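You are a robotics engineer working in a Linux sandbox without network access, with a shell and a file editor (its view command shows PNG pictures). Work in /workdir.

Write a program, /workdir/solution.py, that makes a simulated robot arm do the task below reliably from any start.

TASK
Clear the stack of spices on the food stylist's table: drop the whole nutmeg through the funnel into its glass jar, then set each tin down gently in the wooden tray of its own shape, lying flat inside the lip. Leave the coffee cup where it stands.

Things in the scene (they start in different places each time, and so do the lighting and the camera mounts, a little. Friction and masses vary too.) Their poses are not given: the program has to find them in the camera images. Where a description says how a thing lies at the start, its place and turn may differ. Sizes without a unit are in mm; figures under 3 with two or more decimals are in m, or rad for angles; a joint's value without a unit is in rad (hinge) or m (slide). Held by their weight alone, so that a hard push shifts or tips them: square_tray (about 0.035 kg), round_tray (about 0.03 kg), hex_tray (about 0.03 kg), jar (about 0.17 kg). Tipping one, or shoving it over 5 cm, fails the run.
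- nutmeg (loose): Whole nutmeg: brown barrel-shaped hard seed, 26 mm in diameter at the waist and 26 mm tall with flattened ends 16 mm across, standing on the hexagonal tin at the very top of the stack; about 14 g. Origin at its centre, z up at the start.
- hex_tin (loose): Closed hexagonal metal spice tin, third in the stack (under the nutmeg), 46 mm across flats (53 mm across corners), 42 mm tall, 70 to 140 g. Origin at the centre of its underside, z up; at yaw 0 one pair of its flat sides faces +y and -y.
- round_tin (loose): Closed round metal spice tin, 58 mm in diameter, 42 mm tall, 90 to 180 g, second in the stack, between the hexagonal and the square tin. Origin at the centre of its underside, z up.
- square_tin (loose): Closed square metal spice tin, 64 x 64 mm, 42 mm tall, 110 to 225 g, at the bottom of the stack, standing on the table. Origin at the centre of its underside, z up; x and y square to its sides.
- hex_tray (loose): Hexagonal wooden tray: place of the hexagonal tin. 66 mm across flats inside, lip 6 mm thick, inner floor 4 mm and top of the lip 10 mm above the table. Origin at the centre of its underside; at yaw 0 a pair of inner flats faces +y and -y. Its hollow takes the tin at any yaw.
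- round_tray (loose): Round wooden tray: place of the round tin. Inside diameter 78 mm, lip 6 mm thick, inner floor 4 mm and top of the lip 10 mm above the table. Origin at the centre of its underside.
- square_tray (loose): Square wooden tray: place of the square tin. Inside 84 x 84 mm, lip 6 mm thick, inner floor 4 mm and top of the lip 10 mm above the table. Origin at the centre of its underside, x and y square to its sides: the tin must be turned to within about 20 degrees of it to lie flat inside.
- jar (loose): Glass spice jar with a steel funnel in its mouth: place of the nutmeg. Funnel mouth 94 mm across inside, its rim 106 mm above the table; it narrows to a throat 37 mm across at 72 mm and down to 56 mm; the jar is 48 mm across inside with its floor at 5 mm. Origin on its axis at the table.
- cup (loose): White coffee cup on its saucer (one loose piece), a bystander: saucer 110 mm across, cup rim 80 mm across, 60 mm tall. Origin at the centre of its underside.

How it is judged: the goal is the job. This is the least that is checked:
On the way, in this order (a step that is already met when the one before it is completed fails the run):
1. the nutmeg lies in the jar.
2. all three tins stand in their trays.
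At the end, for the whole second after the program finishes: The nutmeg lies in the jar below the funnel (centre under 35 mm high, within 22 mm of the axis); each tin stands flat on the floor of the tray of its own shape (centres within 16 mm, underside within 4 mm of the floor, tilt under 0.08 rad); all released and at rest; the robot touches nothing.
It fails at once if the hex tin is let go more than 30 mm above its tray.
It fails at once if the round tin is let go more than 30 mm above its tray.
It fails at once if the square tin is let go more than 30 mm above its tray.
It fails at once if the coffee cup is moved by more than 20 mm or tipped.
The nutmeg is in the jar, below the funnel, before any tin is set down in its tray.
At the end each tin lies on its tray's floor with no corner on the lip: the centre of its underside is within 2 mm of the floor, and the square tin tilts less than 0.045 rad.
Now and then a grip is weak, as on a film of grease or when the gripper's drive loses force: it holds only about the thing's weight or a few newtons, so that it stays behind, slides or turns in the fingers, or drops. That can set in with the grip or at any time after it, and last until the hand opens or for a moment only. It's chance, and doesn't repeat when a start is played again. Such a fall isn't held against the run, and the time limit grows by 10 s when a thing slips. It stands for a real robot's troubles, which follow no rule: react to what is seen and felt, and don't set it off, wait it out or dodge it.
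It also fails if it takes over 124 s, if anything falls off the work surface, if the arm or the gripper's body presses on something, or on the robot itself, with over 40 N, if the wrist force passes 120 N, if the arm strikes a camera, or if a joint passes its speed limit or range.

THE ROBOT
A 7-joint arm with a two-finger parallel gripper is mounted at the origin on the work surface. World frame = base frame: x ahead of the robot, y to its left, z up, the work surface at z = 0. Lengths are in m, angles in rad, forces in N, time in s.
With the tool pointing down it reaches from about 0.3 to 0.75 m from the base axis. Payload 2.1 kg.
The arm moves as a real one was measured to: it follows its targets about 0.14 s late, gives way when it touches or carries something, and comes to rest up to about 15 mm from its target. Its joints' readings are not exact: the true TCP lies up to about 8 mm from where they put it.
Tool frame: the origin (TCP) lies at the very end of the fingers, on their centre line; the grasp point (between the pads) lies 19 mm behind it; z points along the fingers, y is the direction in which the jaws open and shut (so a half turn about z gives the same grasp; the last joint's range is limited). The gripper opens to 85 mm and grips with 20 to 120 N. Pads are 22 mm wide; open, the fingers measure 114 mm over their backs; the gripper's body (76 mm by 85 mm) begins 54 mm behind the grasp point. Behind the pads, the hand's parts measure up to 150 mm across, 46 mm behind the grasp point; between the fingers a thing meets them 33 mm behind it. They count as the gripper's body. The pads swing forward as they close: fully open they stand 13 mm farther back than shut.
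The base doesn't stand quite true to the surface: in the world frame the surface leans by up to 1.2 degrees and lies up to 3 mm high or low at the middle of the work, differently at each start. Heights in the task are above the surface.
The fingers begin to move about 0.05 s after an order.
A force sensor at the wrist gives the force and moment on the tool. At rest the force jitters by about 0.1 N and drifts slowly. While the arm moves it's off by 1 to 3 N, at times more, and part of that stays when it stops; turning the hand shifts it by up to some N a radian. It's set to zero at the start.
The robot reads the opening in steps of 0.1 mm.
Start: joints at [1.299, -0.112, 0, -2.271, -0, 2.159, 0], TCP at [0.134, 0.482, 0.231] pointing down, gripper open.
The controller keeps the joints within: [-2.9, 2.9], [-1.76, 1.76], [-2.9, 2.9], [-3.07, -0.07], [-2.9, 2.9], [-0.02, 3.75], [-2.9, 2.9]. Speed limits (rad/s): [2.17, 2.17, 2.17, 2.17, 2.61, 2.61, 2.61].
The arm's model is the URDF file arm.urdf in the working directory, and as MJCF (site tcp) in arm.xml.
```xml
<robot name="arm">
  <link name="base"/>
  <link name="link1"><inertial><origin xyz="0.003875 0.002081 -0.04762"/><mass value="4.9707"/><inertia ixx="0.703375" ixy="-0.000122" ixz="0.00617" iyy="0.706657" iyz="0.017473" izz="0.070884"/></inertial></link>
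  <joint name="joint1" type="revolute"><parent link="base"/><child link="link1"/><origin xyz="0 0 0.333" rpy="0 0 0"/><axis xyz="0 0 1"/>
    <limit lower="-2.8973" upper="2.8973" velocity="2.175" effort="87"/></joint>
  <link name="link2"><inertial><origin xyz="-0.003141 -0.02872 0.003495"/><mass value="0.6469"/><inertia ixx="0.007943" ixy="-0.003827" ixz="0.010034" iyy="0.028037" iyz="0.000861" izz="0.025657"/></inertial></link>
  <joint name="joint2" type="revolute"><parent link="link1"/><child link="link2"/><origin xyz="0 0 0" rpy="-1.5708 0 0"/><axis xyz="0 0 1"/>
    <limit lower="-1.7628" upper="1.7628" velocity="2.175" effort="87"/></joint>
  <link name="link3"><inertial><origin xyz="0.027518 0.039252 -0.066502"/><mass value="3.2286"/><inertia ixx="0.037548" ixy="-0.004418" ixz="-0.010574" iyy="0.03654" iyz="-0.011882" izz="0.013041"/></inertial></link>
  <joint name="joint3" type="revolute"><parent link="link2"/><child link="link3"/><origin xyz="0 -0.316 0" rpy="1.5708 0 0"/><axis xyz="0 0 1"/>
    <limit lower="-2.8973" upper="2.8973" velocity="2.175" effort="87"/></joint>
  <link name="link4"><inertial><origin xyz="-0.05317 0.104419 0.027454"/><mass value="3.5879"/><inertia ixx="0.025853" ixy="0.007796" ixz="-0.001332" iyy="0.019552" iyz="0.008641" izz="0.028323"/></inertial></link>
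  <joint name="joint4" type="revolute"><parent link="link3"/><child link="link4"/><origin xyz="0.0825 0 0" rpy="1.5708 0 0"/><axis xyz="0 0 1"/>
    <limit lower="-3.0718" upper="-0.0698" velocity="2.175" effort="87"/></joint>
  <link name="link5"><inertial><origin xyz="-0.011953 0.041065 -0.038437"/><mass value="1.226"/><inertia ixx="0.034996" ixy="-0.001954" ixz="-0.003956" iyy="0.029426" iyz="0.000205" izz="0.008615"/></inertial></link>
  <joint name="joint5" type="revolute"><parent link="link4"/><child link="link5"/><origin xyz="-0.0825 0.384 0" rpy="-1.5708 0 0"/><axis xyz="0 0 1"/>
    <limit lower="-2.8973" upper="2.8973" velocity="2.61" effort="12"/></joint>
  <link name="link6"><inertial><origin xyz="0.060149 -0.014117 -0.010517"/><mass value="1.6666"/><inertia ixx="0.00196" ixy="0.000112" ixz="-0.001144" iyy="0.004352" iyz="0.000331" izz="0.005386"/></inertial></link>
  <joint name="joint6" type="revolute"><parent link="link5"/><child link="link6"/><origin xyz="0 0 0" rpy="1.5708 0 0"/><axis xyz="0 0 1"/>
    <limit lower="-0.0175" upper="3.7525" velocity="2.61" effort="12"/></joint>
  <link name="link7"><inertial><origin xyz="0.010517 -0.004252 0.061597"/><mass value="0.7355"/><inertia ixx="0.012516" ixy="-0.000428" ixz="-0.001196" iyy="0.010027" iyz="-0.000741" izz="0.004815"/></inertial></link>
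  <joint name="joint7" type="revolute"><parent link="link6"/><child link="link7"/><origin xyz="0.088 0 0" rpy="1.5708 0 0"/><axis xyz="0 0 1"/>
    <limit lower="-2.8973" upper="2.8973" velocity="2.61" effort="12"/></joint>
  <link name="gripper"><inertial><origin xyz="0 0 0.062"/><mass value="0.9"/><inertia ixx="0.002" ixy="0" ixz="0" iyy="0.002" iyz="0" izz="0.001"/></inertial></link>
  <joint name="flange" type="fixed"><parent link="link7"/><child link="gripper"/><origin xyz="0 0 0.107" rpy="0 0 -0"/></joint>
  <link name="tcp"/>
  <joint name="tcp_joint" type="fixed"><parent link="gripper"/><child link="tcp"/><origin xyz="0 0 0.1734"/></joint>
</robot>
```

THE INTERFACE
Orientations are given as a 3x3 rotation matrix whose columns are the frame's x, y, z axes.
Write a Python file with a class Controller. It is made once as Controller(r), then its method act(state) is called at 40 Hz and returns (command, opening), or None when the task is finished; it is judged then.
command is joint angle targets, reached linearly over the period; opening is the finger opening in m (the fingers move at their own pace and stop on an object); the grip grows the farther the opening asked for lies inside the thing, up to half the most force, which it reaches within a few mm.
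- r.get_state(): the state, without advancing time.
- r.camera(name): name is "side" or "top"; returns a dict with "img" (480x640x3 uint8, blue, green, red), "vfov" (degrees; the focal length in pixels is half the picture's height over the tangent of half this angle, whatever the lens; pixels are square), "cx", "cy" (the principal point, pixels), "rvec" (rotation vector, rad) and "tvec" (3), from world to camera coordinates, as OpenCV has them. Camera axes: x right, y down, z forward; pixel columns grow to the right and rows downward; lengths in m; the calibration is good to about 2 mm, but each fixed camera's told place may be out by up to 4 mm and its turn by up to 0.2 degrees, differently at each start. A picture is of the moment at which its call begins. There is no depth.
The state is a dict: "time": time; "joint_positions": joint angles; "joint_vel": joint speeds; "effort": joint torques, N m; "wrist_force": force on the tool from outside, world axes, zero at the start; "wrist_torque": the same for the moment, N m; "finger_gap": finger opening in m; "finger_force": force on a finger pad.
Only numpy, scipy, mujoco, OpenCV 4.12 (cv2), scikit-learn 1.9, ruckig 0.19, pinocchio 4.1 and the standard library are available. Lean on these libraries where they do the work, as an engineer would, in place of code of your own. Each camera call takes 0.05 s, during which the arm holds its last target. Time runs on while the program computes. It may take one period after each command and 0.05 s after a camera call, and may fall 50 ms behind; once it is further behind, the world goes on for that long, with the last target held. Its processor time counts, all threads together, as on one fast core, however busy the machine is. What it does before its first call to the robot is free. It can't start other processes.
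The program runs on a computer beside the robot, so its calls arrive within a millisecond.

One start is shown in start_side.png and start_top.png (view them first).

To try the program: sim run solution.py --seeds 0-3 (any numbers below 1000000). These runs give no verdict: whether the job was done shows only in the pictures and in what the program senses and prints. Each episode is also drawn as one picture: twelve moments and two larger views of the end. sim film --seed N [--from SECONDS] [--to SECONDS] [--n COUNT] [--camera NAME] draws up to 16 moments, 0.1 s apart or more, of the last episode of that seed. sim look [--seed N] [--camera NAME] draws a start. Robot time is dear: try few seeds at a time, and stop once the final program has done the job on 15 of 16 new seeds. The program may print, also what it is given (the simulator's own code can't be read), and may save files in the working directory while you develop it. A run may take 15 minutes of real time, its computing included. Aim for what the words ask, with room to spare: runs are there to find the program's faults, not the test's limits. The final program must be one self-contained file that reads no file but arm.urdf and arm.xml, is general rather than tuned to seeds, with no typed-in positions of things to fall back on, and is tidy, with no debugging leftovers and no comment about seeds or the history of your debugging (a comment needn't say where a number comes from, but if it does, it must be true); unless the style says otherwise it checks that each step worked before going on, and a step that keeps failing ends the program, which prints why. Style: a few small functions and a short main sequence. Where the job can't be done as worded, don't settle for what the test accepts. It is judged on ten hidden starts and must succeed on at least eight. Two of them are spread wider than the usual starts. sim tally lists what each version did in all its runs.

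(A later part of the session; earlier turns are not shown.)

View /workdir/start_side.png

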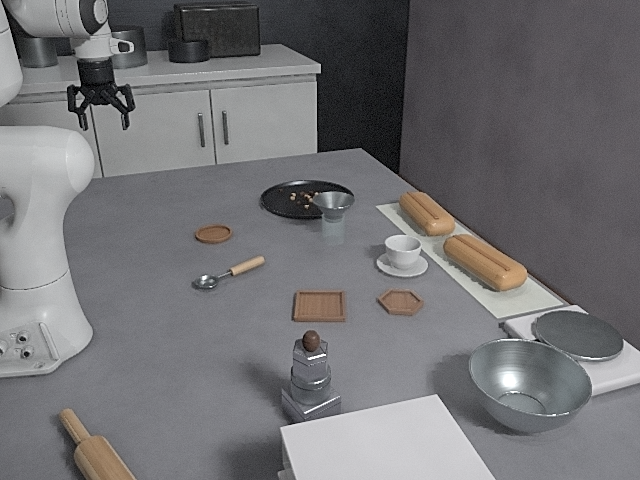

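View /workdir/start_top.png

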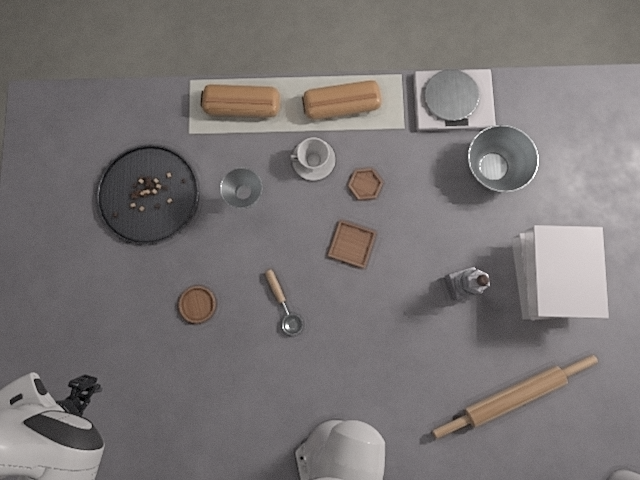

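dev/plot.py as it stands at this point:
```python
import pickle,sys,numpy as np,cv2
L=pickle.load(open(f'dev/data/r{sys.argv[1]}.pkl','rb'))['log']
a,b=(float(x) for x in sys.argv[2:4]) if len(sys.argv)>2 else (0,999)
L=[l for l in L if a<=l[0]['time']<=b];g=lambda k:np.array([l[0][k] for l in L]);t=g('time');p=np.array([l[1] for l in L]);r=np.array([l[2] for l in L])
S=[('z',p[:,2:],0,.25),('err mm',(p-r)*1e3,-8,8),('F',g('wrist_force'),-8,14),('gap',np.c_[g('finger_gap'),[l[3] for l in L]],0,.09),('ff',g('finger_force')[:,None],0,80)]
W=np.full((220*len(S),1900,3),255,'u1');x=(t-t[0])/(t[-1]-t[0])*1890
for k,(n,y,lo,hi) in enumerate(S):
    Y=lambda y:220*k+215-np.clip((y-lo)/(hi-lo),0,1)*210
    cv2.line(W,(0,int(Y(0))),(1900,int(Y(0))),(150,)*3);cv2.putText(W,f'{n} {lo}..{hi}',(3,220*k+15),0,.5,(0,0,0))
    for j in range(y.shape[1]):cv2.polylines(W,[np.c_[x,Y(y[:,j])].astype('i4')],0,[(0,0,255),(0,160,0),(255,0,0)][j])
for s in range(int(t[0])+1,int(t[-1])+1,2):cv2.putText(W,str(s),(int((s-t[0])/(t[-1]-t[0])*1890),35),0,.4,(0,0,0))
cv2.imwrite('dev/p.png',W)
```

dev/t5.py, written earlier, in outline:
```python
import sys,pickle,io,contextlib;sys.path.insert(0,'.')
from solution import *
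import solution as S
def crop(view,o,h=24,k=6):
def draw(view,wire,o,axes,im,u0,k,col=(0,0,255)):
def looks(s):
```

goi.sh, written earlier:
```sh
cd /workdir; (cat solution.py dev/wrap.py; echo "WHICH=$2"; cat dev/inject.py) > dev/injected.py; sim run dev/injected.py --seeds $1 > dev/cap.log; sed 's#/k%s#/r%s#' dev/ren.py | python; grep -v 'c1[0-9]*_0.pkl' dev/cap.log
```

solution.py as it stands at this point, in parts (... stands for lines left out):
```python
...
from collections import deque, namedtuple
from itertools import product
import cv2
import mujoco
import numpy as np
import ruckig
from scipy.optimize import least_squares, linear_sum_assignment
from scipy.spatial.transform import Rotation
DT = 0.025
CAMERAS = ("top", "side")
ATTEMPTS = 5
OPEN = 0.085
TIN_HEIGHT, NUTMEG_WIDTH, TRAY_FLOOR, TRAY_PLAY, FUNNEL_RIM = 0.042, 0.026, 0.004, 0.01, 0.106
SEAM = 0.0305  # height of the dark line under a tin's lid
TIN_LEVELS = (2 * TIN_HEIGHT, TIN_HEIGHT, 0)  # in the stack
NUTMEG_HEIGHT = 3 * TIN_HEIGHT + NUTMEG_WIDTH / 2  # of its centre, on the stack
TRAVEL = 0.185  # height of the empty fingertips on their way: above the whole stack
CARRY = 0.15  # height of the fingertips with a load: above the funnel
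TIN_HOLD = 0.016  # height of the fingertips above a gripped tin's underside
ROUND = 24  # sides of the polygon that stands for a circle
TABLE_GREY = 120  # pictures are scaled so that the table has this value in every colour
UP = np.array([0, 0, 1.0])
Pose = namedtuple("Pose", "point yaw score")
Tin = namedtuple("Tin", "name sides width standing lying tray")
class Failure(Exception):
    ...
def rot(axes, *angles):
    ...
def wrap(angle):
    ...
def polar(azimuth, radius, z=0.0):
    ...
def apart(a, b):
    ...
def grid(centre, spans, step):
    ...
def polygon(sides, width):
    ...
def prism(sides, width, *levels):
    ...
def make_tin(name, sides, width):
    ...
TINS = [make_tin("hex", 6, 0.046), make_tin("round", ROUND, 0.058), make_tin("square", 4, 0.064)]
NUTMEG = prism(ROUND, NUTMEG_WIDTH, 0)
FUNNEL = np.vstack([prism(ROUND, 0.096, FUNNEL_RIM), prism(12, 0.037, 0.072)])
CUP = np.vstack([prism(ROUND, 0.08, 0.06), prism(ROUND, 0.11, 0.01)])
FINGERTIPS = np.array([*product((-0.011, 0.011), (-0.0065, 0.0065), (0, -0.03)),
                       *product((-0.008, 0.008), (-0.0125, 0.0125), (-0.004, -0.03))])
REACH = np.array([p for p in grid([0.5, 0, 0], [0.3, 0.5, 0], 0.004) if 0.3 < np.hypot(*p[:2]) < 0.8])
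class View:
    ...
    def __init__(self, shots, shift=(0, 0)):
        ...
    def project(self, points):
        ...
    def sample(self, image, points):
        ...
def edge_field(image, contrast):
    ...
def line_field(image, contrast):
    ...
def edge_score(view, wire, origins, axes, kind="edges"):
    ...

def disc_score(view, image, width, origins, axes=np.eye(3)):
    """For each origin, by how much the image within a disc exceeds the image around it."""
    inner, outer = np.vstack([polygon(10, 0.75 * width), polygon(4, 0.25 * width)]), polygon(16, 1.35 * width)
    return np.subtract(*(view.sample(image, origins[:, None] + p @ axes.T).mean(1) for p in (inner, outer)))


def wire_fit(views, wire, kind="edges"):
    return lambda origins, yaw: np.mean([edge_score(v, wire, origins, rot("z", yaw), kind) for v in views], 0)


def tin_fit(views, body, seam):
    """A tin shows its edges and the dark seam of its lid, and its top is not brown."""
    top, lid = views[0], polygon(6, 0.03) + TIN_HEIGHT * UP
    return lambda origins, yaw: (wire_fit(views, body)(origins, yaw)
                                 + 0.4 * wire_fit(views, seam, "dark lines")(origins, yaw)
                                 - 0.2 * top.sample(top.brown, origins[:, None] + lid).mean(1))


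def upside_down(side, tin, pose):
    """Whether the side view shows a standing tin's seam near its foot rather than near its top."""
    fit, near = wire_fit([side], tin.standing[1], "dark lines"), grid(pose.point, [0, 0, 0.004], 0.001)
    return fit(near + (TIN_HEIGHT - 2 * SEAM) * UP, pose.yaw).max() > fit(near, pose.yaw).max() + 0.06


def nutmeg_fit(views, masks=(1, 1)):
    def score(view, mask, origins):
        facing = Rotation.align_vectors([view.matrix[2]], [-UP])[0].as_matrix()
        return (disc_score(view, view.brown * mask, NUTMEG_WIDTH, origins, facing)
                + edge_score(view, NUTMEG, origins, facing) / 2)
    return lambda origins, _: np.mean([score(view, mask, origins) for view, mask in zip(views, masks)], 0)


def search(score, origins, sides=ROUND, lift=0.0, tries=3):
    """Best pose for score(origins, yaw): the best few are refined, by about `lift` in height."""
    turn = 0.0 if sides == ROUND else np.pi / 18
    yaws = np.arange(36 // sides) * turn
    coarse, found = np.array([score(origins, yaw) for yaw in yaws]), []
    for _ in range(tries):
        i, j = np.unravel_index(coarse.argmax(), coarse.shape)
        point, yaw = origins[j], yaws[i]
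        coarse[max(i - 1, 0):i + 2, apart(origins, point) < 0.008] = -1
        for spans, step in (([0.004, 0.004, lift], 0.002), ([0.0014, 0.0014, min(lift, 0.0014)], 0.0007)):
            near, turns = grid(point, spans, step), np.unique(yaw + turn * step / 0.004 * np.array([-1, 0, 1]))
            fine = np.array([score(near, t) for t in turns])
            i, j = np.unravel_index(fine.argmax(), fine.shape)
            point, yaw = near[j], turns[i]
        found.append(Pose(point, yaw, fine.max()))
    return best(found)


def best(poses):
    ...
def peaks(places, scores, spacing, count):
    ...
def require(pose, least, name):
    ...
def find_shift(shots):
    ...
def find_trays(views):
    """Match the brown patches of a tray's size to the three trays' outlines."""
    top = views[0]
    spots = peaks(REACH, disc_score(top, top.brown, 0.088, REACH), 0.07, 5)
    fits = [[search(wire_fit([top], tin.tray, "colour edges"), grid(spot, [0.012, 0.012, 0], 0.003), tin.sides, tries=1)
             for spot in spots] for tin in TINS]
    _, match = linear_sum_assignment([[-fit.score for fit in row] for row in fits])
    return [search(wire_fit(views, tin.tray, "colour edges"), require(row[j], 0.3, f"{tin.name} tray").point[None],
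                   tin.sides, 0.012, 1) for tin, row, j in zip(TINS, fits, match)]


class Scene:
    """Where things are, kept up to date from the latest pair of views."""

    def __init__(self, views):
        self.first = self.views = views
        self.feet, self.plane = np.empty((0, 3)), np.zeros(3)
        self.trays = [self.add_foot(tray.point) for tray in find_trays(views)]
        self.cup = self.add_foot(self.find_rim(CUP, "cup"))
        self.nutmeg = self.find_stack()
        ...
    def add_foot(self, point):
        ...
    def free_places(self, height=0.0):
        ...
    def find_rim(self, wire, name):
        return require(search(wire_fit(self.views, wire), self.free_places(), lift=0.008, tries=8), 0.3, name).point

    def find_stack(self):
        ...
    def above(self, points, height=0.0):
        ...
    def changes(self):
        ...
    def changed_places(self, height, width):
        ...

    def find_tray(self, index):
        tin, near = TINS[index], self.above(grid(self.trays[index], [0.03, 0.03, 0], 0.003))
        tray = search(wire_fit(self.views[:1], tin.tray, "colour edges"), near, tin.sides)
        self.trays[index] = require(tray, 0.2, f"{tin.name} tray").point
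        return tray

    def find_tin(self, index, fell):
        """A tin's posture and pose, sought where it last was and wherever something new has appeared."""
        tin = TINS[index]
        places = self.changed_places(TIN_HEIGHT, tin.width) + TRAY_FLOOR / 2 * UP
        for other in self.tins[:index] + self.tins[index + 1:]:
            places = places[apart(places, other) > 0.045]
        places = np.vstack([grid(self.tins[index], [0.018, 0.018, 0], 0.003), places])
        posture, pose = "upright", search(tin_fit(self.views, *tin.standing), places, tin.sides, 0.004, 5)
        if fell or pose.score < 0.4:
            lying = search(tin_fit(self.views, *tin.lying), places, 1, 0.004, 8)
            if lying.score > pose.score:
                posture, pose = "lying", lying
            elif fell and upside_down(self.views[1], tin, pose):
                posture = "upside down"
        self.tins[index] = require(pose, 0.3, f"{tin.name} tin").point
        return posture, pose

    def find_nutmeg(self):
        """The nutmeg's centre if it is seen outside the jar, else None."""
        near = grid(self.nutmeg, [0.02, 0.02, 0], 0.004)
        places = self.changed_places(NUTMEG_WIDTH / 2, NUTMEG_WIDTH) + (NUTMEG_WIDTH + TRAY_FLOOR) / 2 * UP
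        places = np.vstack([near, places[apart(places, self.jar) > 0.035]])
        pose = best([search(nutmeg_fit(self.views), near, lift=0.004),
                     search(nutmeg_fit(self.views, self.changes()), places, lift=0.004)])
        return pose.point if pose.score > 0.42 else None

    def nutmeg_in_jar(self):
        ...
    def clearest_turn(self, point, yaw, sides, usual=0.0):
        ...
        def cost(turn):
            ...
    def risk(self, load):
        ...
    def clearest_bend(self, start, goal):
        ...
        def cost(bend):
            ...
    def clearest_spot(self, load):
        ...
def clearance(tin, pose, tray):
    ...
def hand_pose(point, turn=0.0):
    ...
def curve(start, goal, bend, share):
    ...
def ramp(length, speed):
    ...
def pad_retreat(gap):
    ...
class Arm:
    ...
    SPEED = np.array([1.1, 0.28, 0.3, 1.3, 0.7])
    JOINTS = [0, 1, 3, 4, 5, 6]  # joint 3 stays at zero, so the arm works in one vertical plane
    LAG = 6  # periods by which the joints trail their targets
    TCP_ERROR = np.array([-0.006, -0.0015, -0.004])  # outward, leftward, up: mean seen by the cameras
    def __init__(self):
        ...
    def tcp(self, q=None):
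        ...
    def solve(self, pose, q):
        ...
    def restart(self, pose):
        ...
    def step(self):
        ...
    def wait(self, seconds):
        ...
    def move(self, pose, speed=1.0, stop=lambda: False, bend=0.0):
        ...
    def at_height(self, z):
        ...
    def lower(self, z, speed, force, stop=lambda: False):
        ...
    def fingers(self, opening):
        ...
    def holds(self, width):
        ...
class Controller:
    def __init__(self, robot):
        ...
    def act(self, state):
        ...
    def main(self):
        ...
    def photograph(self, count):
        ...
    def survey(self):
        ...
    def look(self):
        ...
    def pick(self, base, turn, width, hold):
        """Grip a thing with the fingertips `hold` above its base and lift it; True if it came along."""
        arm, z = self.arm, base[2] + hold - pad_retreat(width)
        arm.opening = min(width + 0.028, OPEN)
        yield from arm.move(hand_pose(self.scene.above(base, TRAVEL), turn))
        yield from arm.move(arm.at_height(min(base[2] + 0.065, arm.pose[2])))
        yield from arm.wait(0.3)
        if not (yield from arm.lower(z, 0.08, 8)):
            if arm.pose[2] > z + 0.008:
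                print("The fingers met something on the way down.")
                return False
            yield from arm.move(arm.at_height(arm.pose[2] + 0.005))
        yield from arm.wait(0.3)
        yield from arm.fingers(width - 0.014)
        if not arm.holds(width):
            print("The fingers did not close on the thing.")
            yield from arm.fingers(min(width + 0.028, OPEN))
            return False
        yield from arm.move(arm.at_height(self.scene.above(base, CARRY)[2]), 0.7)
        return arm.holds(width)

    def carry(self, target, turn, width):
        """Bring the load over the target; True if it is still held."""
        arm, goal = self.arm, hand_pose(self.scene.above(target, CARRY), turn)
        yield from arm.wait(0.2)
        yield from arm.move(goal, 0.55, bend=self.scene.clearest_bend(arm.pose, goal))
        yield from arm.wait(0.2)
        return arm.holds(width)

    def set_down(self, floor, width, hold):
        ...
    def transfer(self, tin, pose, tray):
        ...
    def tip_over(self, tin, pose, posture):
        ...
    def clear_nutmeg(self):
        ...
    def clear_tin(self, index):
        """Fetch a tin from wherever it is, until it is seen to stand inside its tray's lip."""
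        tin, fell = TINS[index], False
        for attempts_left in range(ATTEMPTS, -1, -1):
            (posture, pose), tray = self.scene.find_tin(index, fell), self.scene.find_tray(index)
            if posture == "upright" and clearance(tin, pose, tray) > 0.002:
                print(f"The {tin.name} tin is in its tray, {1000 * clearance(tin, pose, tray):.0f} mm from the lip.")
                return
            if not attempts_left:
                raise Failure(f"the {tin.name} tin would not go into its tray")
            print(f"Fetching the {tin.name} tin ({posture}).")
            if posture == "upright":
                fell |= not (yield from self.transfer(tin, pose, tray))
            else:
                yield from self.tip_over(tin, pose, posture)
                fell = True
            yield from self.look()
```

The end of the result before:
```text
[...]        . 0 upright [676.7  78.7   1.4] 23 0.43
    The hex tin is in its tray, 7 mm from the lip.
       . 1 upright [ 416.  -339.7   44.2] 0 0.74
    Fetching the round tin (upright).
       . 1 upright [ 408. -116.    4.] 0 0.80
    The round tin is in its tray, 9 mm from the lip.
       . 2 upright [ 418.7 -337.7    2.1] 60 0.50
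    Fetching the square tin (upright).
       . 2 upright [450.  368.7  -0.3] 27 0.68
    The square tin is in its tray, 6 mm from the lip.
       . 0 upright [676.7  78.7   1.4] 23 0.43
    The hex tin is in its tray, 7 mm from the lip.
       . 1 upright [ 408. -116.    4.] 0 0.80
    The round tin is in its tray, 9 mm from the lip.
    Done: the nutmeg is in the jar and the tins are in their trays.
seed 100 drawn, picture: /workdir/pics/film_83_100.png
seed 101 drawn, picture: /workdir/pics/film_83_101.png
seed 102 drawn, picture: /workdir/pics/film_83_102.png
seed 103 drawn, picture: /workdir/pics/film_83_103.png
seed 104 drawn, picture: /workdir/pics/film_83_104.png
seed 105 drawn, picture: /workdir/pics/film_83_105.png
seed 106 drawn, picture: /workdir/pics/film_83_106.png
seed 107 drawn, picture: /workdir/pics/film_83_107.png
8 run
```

```bash
cd /workdir; python dev/plot.py 103 6 28; sim film --seed 103 --from 8.6 --to 13.1 --n 16; python - <<'E'
import sys;sys.path.insert(0,'dev')
from t5 import *
V=looks(103);sc=Scene(V[0]);print(sc.nutmeg*1e3,sc.plane*1e3,sc.feet*1e3)
sc.views=V[1];print(sc.find_nutmeg())
cv2.imwrite('dev/z.png',np.vstack([np.hstack([crop(V[k][j],sc.above(sc.nutmeg,.07),64,4)[0] for k in range(3)]) for j in(0,1)]))
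E
```

View /workdir/dev/p.png

View /workdir/dev/z.png

```text
picture: /workdir/pics/part_5_103.png
[ 580.   -128.    137.42] [ 15.83  -3.92 -14.07] [[ 344.6   332.3   -10.  ]
 [ 548.   -250.3    -6.  ]
 [ 591.7   146.3    -7.3 ]
 [ 662.6   -24.7    -1.15]
 [ 580.   -128.     -1.58]
 [ 359.3  -232.     -7.68]]
[ 0.48 -0.19  0.01]
```

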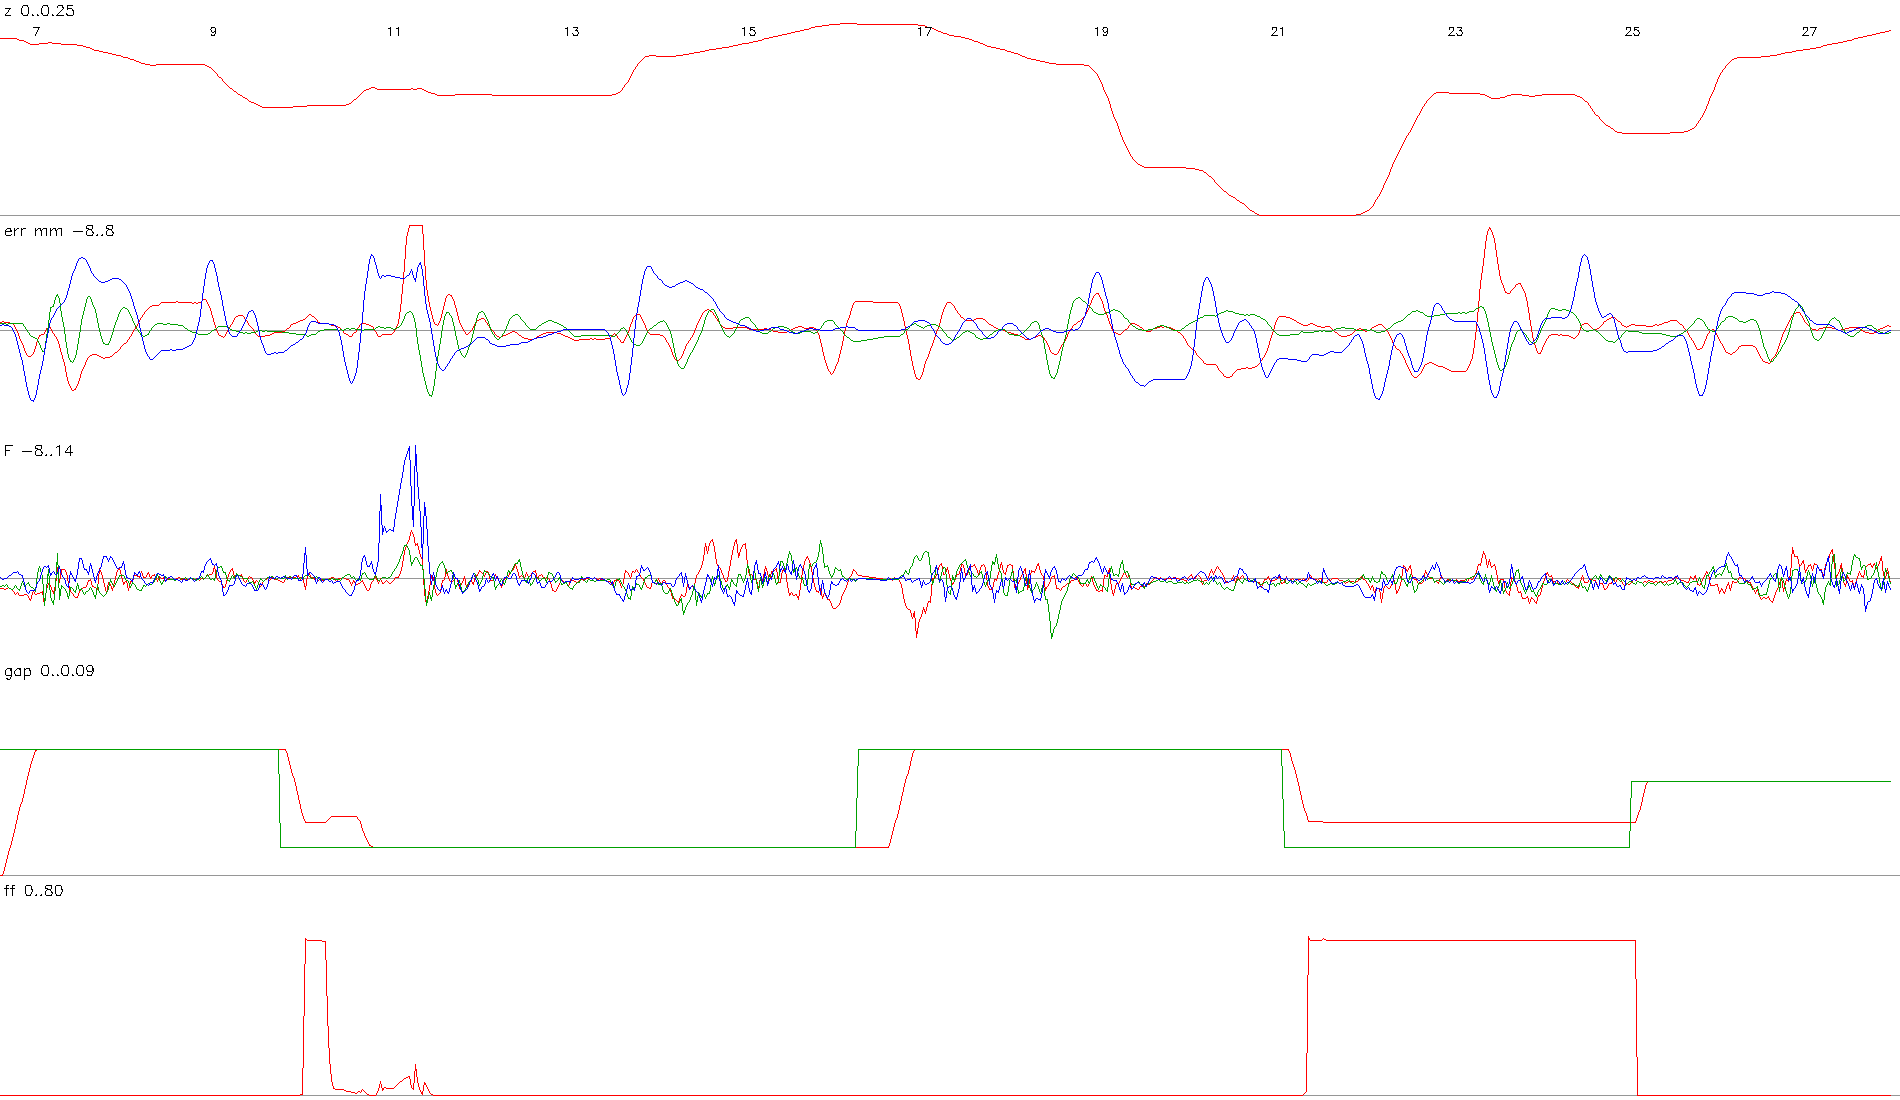

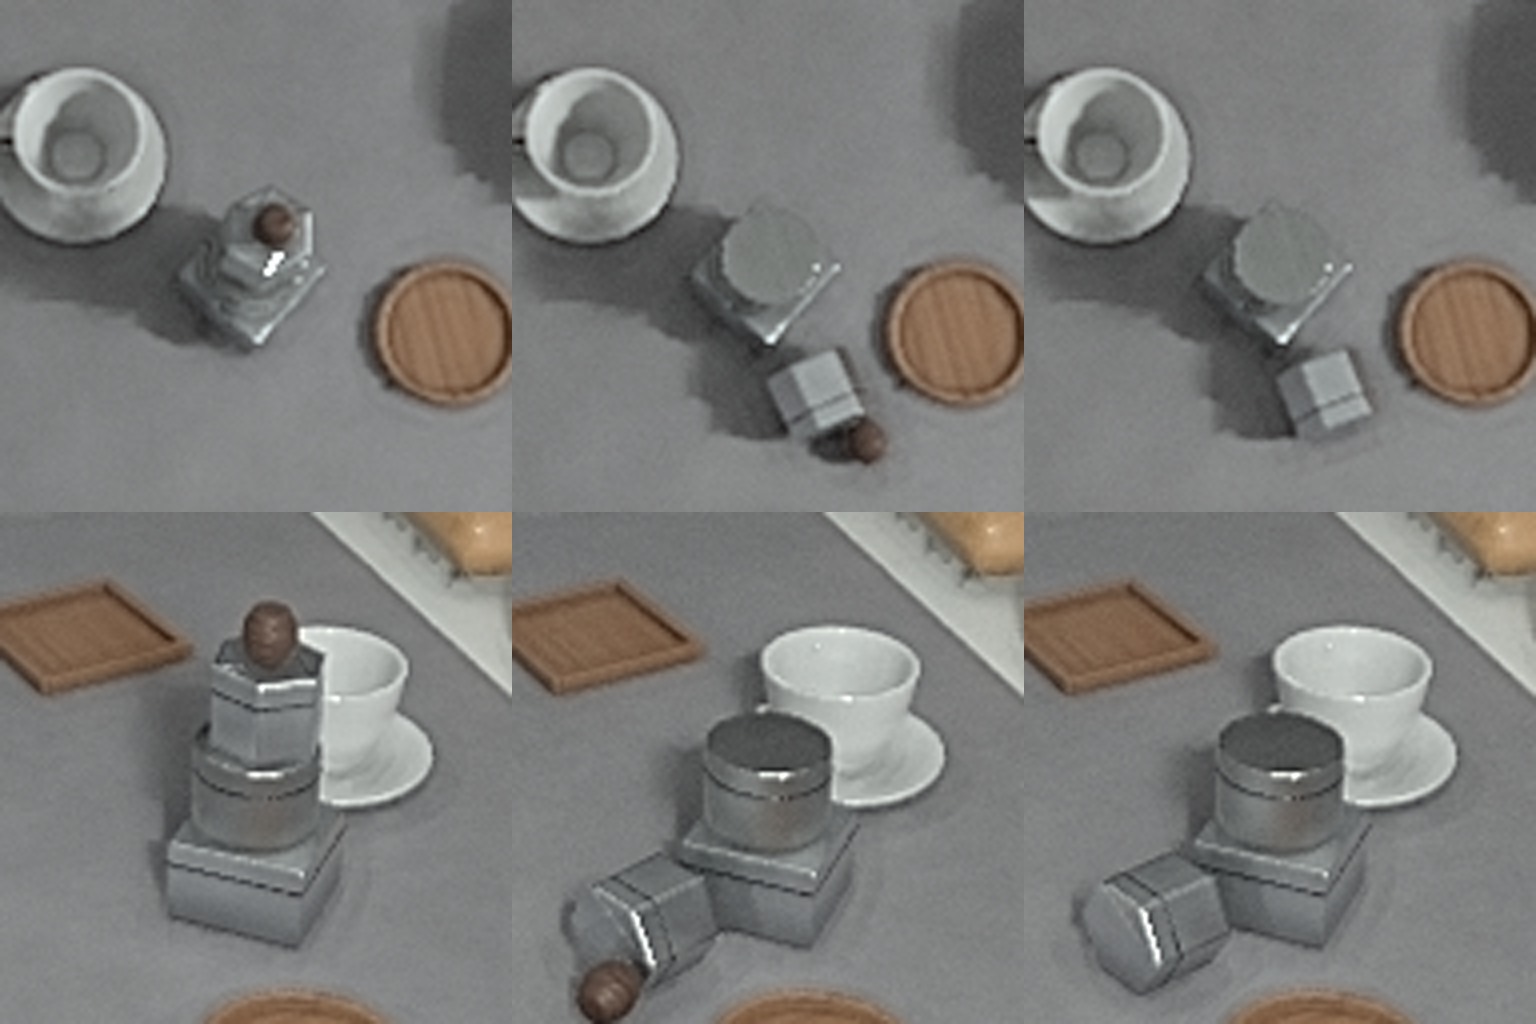

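```bash
cd /workdir; python - <<'E'
exec(open('dev/ed.py').read())
rep('''        yield from arm.move(arm.at_height(self.scene.above(base, CARRY)[2]), 0.7)
''','''        clear = max(self.scene.above(base, CARRY)[2], z + 0.045)  # of the thing itself, should it stay behind
        yield from arm.move(arm.at_height(clear), 0.7)
        yield from arm.wait(0.3)
''')
rep('''CARRY), turn)
        yield from arm.wait(0.2)
''','''CARRY), turn)
''')
between('    def find_tin(','    def find_nutmeg','''    def find_tin(self, index, fell):
        """A tin's posture and pose: where it is expected or, in doubt, wherever something new has appeared."""
        tin, near = TINS[index], grid(self.tins[index], [0.018, 0.018, 0], 0.003)
        expected = search(tin_fit(self.views, *tin.standing), near, tin.sides, 0.004, 5)
        posture, pose = "upright", expected
        if fell or expected.score < 0.45:
            places = self.changed_places(TIN_HEIGHT, tin.width) + TRAY_FLOOR / 2 * UP
            others = np.delete(self.tins, index, 0)
            places = np.vstack([near, places[apart(places[:, None], others).min(1) > 0.045]])
            for name, wires, sides in (("upright", tin.standing, tin.sides), ("lying", tin.lying, 1)):
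                rival = search(tin_fit(self.views, *wires), places, sides, 0.004, 8)
                if rival.score > pose.score + 0.06:
                    posture, pose = name, rival
        if posture == "upright" and (fell or pose is not expected) and upside_down(self.views[1], tin, pose):
            posture = "upside down"
        self.tins[index] = require(pose, 0.22, f"{tin.name} tin").point
        return posture, pose

''')
between('            if posture == "upright":\n                fell |=',None,'''            if posture != "upright":
                yield from self.tip_over(tin, pose, posture)
                fell = True
            elif (yield from self.transfer(tin, pose, tray)):
                self.scene.tins[index] = self.scene.above(tray.point, TRAY_FLOOR)
            else:
                print(f"The {tin.name} tin did not arrive.")
                fell = True
            yield from self.look()
''')
rep('lift=0.008, tries=8), 0.3, name)','lift=0.008, tries=8), 0.25, name)')
between('    fits = [[search(wire_fit([top]','\n\nclass Scene','''    fits = [[search(tray_fit([top], tin), grid(spot, [0.012, 0.012, 0], 0.003), tin.sides, tries=1) for spot in spots]
            for tin in TINS]
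    _, match = linear_sum_assignment([[-fit.score for fit in row] for row in fits])
    return [search(tray_fit(views, tin), require(row[j], 0.3, f"{tin.name} tray").point[None], tin.sides, 0.012, 1)
            for tin, row, j in zip(TINS, fits, match)]
''')
rep('wire_fit(self.views[:1], tin.tray, "colour edges")','tray_fit(self.views[:1], tin)')
rep('def tin_fit(','''def tray_fit(views, tin):
    return wire_fit(views, tin.tray, "colour edges")


def tin_fit(''')
rep('''def wire_fit(views, wire, kind="edges"):
''','''def wire_fit(views, wire, kind="edges"):
    """A score(origins, yaw) for `search`, as are the other fits."""
''')
rep('''def nutmeg_fit(views, masks=(1, 1)):
''','''def nutmeg_fit(views, masks=(1, 1)):
    """The nutmeg is a brown disc with a round outline from every side."""
''')
rep('''"""Best pose for score(origins, yaw): the best few are refined, by about `lift` in height."""''','''"""Best pose of a thing with this many like sides: the best few tries are refined, by about `lift` in height."""''')
save()
E
awk 'length>120' solution.py; python -m pyflakes solution.py 2>/dev/null; sed -n '/def changes/,/def pick/p' solution.py; bash dev/goi.sh 104-105 "[0,3]"
```

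```text
    def changes(self):
        """For each view, where it differs from the start."""
        return [(abs(cv2.blur(now.image - first.image, (2, 2))).max(2) > 10).astype("f4")
                for now, first in zip(self.views, self.first)]

    def changed_places(self, height, width):
        """Places on the table above which, at this height, the top view has changed over this width."""
        patches = self.above(REACH, height)[:, None] + polygon(12, 0.7 * width)
        return self.above(REACH[self.views[0].sample(self.changes()[0], patches).mean(1) > 0.35])

    def find_tray(self, index):
        tin, near = TINS[index], self.above(grid(self.trays[index], [0.03, 0.03, 0], 0.003))
        tray = search(tray_fit(self.views[:1], tin), near, tin.sides)
        self.trays[index] = require(tray, 0.2, f"{tin.name} tray").point
        return tray

    def find_tin(self, index, fell):
        """A tin's posture and pose: where it is expected or, in doubt, wherever something new has appeared."""
        tin, near = TINS[index], grid(self.tins[index], [0.018, 0.018, 0], 0.003)
        expected = search(tin_fit(self.views, *tin.standing), near, tin.sides, 0.004, 5)
        posture, pose = "upright", expected
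        if fell or expected.score < 0.45:
            places = self.changed_places(TIN_HEIGHT, tin.width) + TRAY_FLOOR / 2 * UP
            others = np.delete(self.tins, index, 0)
            places = np.vstack([near, places[apart(places[:, None], others).min(1) > 0.045]])
            for name, wires, sides in (("upright", tin.standing, tin.sides), ("lying", tin.lying, 1)):
                rival = search(tin_fit(self.views, *wires), places, sides, 0.004, 8)
                if rival.score > pose.score + 0.06:
                    posture, pose = name, rival
        if posture == "upright" and (fell or pose is not expected) and upside_down(self.views[1], tin, pose):
            posture = "upside down"
        self.tins[index] = require(pose, 0.22, f"{tin.name} tin").point
        return posture, pose

    def find_nutmeg(self):
        """The nutmeg's centre if it is seen outside the jar, else None."""
        near = grid(self.nutmeg, [0.02, 0.02, 0], 0.004)
        places = self.changed_places(NUTMEG_WIDTH / 2, NUTMEG_WIDTH) + (NUTMEG_WIDTH + TRAY_FLOOR) / 2 * UP
        places = np.vstack([near, places[apart(places, self.jar) > 0.035]])
        pose = best([search(nutmeg_fit(self.views), near, lift=0.004),
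                     search(nutmeg_fit(self.views, self.changes()), places, lift=0.004)])
        return pose.point if pose.score > 0.42 else None

    def nutmeg_in_jar(self):
        """Whether either camera sees something newly dark on the jar's floor."""
        floor = self.above(grid(self.jar, [0.012, 0.012, 0], 0.004), 0.018)[:, None] + grid(0, [0.005] * 3, 0.005)
        return any(now.sample(1 - now.grey / (first.grey + 1), floor).mean(1).max() > 0.15
                   for now, first in zip(self.views, self.first))

    def clearest_turn(self, point, yaw, sides, usual=0.0):
        """Of the hand's turns that suit a polygon, the one that keeps the fingers farthest from other things."""
        top, around = self.views[0], self.above(grid(point, [0.12, 0.12, 0], 0.004), 0.06)
        around = around[np.linalg.norm(top.project(around) - top.project(self.above(point, 0.02)), axis=1) > 22]
        bright = cv2.dilate(top.grey, np.ones((5, 5))) > 1.2 * TABLE_GREY  # other outlines may be mere shadows
        seen = top.sample(top.outlines * np.where(bright & (top.brown < 0.1), 1, 0.05), around[None])[0]
        known = np.vstack([centre + polygon(100, 0.1) for centre in (self.jar, self.cup)]
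                          + [tin + polygon(30, 0.07) for tin in self.tins if apart(tin, point) > 0.04])
        things, weights = np.vstack([around, known]) - point, np.r_[seen, np.full(len(known), 10)]
        azimuth = hand_pose(point)[0]
        turns = wrap(yaw - azimuth + np.arange(sides) * 2 * np.pi / sides)

        def cost(turn):
            x, y, _ = (things @ rot("z", azimuth + turn)).T
            room = np.hypot(x, np.maximum(abs(y) - 0.055, 0))
            return weights @ np.exp((0.03 - np.maximum(room, 0.012)) / 0.01) + 0.5 * abs(turn - usual)
        return min(turns[abs(turns) < 2.4], key=cost)

    def risk(self, load):
        """A function that rates points on the table by what stands there, other than the load."""
        top = self.views[0]
        clutter = cv2.GaussianBlur(np.maximum(top.outlines, top.brown), (0, 0), 14)
        tall = np.array([self.jar, self.cup] + [tin for tin in self.tins if apart(tin, load) > 0.04])
        return lambda points: (top.sample(clutter, points[None])[0]
                               + np.exp(-(apart(points[:, None], tall) / 0.08) ** 2).sum(1))

    def clearest_bend(self, start, goal):
        """The bend in the hand's path that best keeps a load over bare table."""
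        risk = self.risk(polar(*start[:2]))

        def cost(bend):
            azimuth, radius = curve(start, goal, bend, np.linspace(0, 1, 30)[:, None]).T[:2]
            if radius.min() < min(0.36, start[1], goal[1]) - 0.01 or radius.max() > max(0.7, start[1], goal[1]) + 0.01:
                return np.inf
            path = polar(azimuth, radius)
            return apart(path[1:], path[:-1]) @ (1 + 10 * risk(path[1:]))
        return min(grid(0, [4, 4, 0, 0, 0], 1) * [0.07, 0.04, 0, 0, 0], key=cost)

    def clearest_spot(self, load):
        """A place near the base with room beyond it for the hand to lean low over the table."""
        risk = self.risk(load)
        azimuth = min(np.arange(-0.6, 1.0, 0.05), key=lambda a: risk(polar(a, np.linspace(0.33, 0.69, 13))).sum())
        return self.above(polar(azimuth, 0.38))


def clearance(tin, pose, tray):
    """Least distance from the tin's outline to the inside of the tray's lip."""
    corners = polygon(tin.sides, tin.width) @ rot("z", pose.yaw).T + pose.point - tray.point
    normals = polygon(tin.sides, 2 * np.cos(np.pi / tin.sides)) @ rot("z", tray.yaw + np.pi / tin.sides).T
    return tin.width / 2 + TRAY_PLAY - (corners @ normals.T).max()


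# ---------------------------------------------------------------- motion

def hand_pose(point, turn=0.0):
    """Hand coordinates (azimuth, radius, height, turn from the azimuth, outward tilt), pointing down."""
    return np.array([np.arctan2(point[1], point[0]), np.hypot(*point[:2]), point[2], turn, 0])


def curve(start, goal, bend, share):
    """A point on the parabola from start to goal whose middle lies off the straight line by `bend`."""
    return start + share * (goal - start) + 4 * share * (1 - share) * bend


def ramp(length, speed):
    """Share of a jerk-limited move done at each period. Its length is in seconds at full speed."""
    if length < 1e-3:
        return [1.0]
    move, trajectory = ruckig.InputParameter(1), ruckig.Trajectory(1)
    move.target_position, move.max_velocity, move.max_acceleration, move.max_jerk = [length], [speed], [3], [20]
    ruckig.Ruckig(1).calculate(move, trajectory)
    return [trajectory.at_time(t)[0][0] / length for t in np.arange(DT, trajectory.duration + DT, DT)]


def pad_retreat(gap):
    """How far the pads stand back from their shut place at this opening."""
    return 0.013 * (gap / OPEN) ** 2.5


class Arm:
    """The hand's motion. Methods that take time are generators of (command, opening)."""

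    SPEED = np.array([1.1, 0.28, 0.3, 1.3, 0.7])
    JOINTS = [0, 1, 3, 4, 5, 6]  # joint 3 stays at zero, so the arm works in one vertical plane
    LAG = 6  # periods by which the joints trail their targets
    TCP_ERROR = np.array([-0.006, -0.0015, -0.004])  # outward, leftward, up: mean seen by the cameras

    def __init__(self):
        self.model = mujoco.MjModel.from_xml_path("arm.xml")
        self.data = mujoco.MjData(self.model)
        self.state = self.pose = self.past = None
        self.opening, self.trim = OPEN, np.zeros(7)

    def tcp(self, q=None):
        """Position and axes of the fingertips, by default for the measured joints."""
        self.data.qpos[:] = self.state["joint_positions"] if q is None else q
        mujoco.mj_kinematics(self.model, self.data)
        point = self.data.site_xpos[0] + rot("z", self.data.qpos[0]) @ self.TCP_ERROR
        return point, self.data.site_xmat[0].reshape(3, 3).copy()

    def solve(self, pose, q):
        """Joints for the hand coordinates, starting from nearby ones."""
        azimuth, radius, z, turn, tilt = pose
        goal, goal_axes = polar(azimuth, radius, z), rot("ZYZ", azimuth, -tilt, turn) * [1, -1, -1]
        q, jac = q * [1, 1, 0, 1, 1, 1, 1], np.zeros((6, 7))
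        for _ in range(3):
            point, axes = self.tcp(q)
            mujoco.mj_comPos(self.model, self.data)
            mujoco.mj_jacSite(self.model, self.data, jac[:3], jac[3:], 0)
            error, j = np.r_[goal - point, Rotation.from_matrix(goal_axes @ axes.T).as_rotvec()], jac[:, self.JOINTS]
            q[self.JOINTS] += np.linalg.solve(j.T @ j + 1e-4 * np.eye(6), j.T @ error)
        return np.clip(q, self.model.jnt_range[:, 0] + 0.08, self.model.jnt_range[:, 1] - 0.08)

    def restart(self, pose):
        """Begin the trajectory anew, at rest in this pose."""
        self.pose = pose
        self.past = deque([self.solve(pose, self.state["joint_positions"])] * (self.LAG + 2), self.LAG + 2)

    def step(self):
        """One period along the trajectory, with a PID term against joint friction and sag."""
        self.past.append(self.solve(self.pose, self.past[-1]))
        error = self.past[1] - self.state["joint_positions"]
        rate = (self.past[2] - self.past[0]) / (2 * DT) - self.state["joint_vel"]
        self.trim = np.clip(self.trim + 12 * DT * np.clip(error, -0.004, 0.004), -0.04, 0.04)
        return self.past[-1] + np.clip(2 * error + 0.06 * rate, -0.1, 0.1) + self.trim, self.opening

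    def wait(self, seconds):
        for _ in range(round(seconds / DT)):
            yield self.step()

    def move(self, pose, speed=1.0, stop=lambda: False, bend=0.0):
        """Go to the hand coordinates; returns False if `stop` ended the move first."""
        start = self.pose
        for share in ramp(np.max((abs(pose - start) + 3 * abs(bend)) / self.SPEED), speed):
            if stop():
                self.restart(self.at_height(self.tcp()[0][2]))
                return False
            self.pose = curve(start, pose, bend, share)
            yield self.step()
        return True

    def at_height(self, z):
        return np.r_[self.pose[:2], z, self.pose[3:]]

    def lower(self, z, speed, force, stop=lambda: False):
        """Go straight down; returns False if the hand meets this much force first, or on `stop`."""
        rest = self.state["wrist_force"][2]
        return (yield from self.move(self.at_height(z), speed / self.SPEED[2],
                                     lambda: self.state["wrist_force"][2] - rest > force or stop()))

    def fingers(self, opening):
        """Order an opening and wait for the fingers to stop."""
        self.opening, gaps = opening, deque(maxlen=8)
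        for _ in range(round(2 / DT)):
            gaps.append(self.state["finger_gap"])
            if len(gaps) == gaps.maxlen and np.ptp(gaps) < 0.0003:
                break
            yield self.step()

    def holds(self, width):
        return abs(self.state["finger_gap"] - width) < 0.009


# ---------------------------------------------------------------- the task

class Controller:
    def __init__(self, robot):
        self.robot, self.arm = robot, Arm()
        self.home = self.shifts = self.scene = None
        self.steps = self.main()

    def act(self, state):
        self.arm.state = state
        try:
            return next(self.steps, None)
        except Failure as failure:
            print("Stopped:", failure)
            return None

    def main(self):
        yield from self.survey()
        yield from self.clear_nutmeg()
        for index in (0, 1, 2, 0, 1):  # the first two once more, in case a later tin disturbed them
            yield from self.clear_tin(index)
        print("Done: the nutmeg is in the jar and the tins are in their trays.")

    def photograph(self, count):
        return [[self.robot.camera(name) for _ in range(count)] for name in CAMERAS]

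    def survey(self):
        """Photograph the table, align the cameras on the fingertips and find everything."""
        arm, (point, axes) = self.arm, self.arm.tcp()
        self.home = hand_pose(point, wrap(np.arctan2(axes[1, 0], axes[0, 0]) - np.arctan2(point[1], point[0])))
        arm.restart(self.home)
        pictures, shown = self.photograph(3), []
        arm.opening = 0.0
        for azimuth in (0.25, -0.05, -0.35):
            yield from arm.move(np.array([azimuth, 0.57, 0.21, 0, 0.85]))
            yield from arm.wait(0.35)
            tips = arm.tcp()
            shown.append([(View(shots), tips) for shots in self.photograph(1)])
        self.shifts = [find_shift(shots) for shots in zip(*shown)]
        self.scene = Scene(list(map(View, pictures, self.shifts)))

    def look(self):
        """Withdraw from the cameras' sight and take new pictures."""
        yield from self.arm.move(self.arm.at_height(TRAVEL))
        yield from self.arm.move(self.home)
        yield from self.arm.wait(0.2)
        self.scene.views = list(map(View, self.photograph(2), self.shifts))

    def pick(self, base, turn, width, hold):
seed 104: ran (78.05 s, 3.38 s of it while the program computed)
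  peaks (forces smoothed over 0.04 s; joint_speed as a share of its limit): {'wrist_N': 9.58, 'joint_speed': 0.55}
  printed:
    The nutmeg is in the jar.
       . 0 upright [459.4 343.   84.7] 38 0.59
    Fetching the hex tin (upright).
       . 0 upright [ 482.3 -377.4    0.4] -3 0.39
    The hex tin is in its tray, 7 mm from the lip.
       . 1 upright [459.4 343.   41.4] 0 0.69
    Fetching the round tin (upright).
       . 1 upright [603.7  -9.4  -2. ] 0 0.82
    The round tin is in its tray, 6 mm from the lip.
       . 2 upright [462.  343.9   0.8] 77 0.69
    Fetching the square tin (upright).
    INJECT 3 53.3 [0.4666 0.1228 0.1483]
    The square tin did not arrive.
       . 2 upright [432.   70.   -1.8] 72 0.76
    Fetching the square tin (upright).
       . 2 upright [ 592.4 -179.4   -3.1] -7 0.72
    The square tin is in its tray, 6 mm from the lip.
       . 0 upright [ 482.3 -377.4    1.1] 57 0.40
    The hex tin is in its tray, 7 mm from the lip.
       . 1 upright [603.7  -9.4  -2. ] 0 0.82
    The round tin is in its tray, 6 mm from the lip.
    Done: the nutmeg is in the jar and the tins are in their trays.
seed 105: ran (86.65 s, 2.83 s of it while the program computed)
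  peaks (forces smoothed over 0.04 s; joint_speed as a share of its limit): {'wrist_N': 10.3, 'joint_speed': 0.63}
  printed:
    INJECT 0 11.2 [ 0.4898 -0.053   0.1654]
    The nutmeg is not in the jar: fetching it again.
    The nutmeg is in the jar.
       . 0 upright [492.4  32.   87.5] -2 0.47
    Fetching the hex tin (upright).
       . 0 upright [327.4 352.   12. ] 5 0.47
    The hex tin is in its tray, 6 mm from the lip.
       . 1 upright [490.1  30.7  46.1] 0 0.71
    Fetching the round tin (upright).
       . 1 upright [617.  210.    7.9] 0 0.68
    The round tin is in its tray, 7 mm from the lip.
       . 2 upright [489.4  30.3   3.5] 18 0.79
    Fetching the square tin (upright).
    INJECT 3 62.1 [ 0.4299 -0.0762  0.1524]
    The square tin did not arrive.
       . 2 upright [ 402.7 -145.4    2.8] 10 0.76
    Fetching the square tin (upright).
       . 2 upright [ 546.7 -243.7    6.3] 0 0.69
    The square tin is in its tray, 8 mm from the lip.
       . 0 upright [327.4 352.   12. ] 5 0.46
    The hex tin is in its tray, 6 mm from the lip.
       . 1 upright [617.  210.    7.9] 0 0.69
    The round tin is in its tray, 7 mm from the lip.
    Done: the nutmeg is in the jar and the tins are in their trays.
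seed 104 drawn, picture: /workdir/pics/film_85_104.png
seed 105 drawn, picture: /workdir/pics/film_85_105.png
2 run
```

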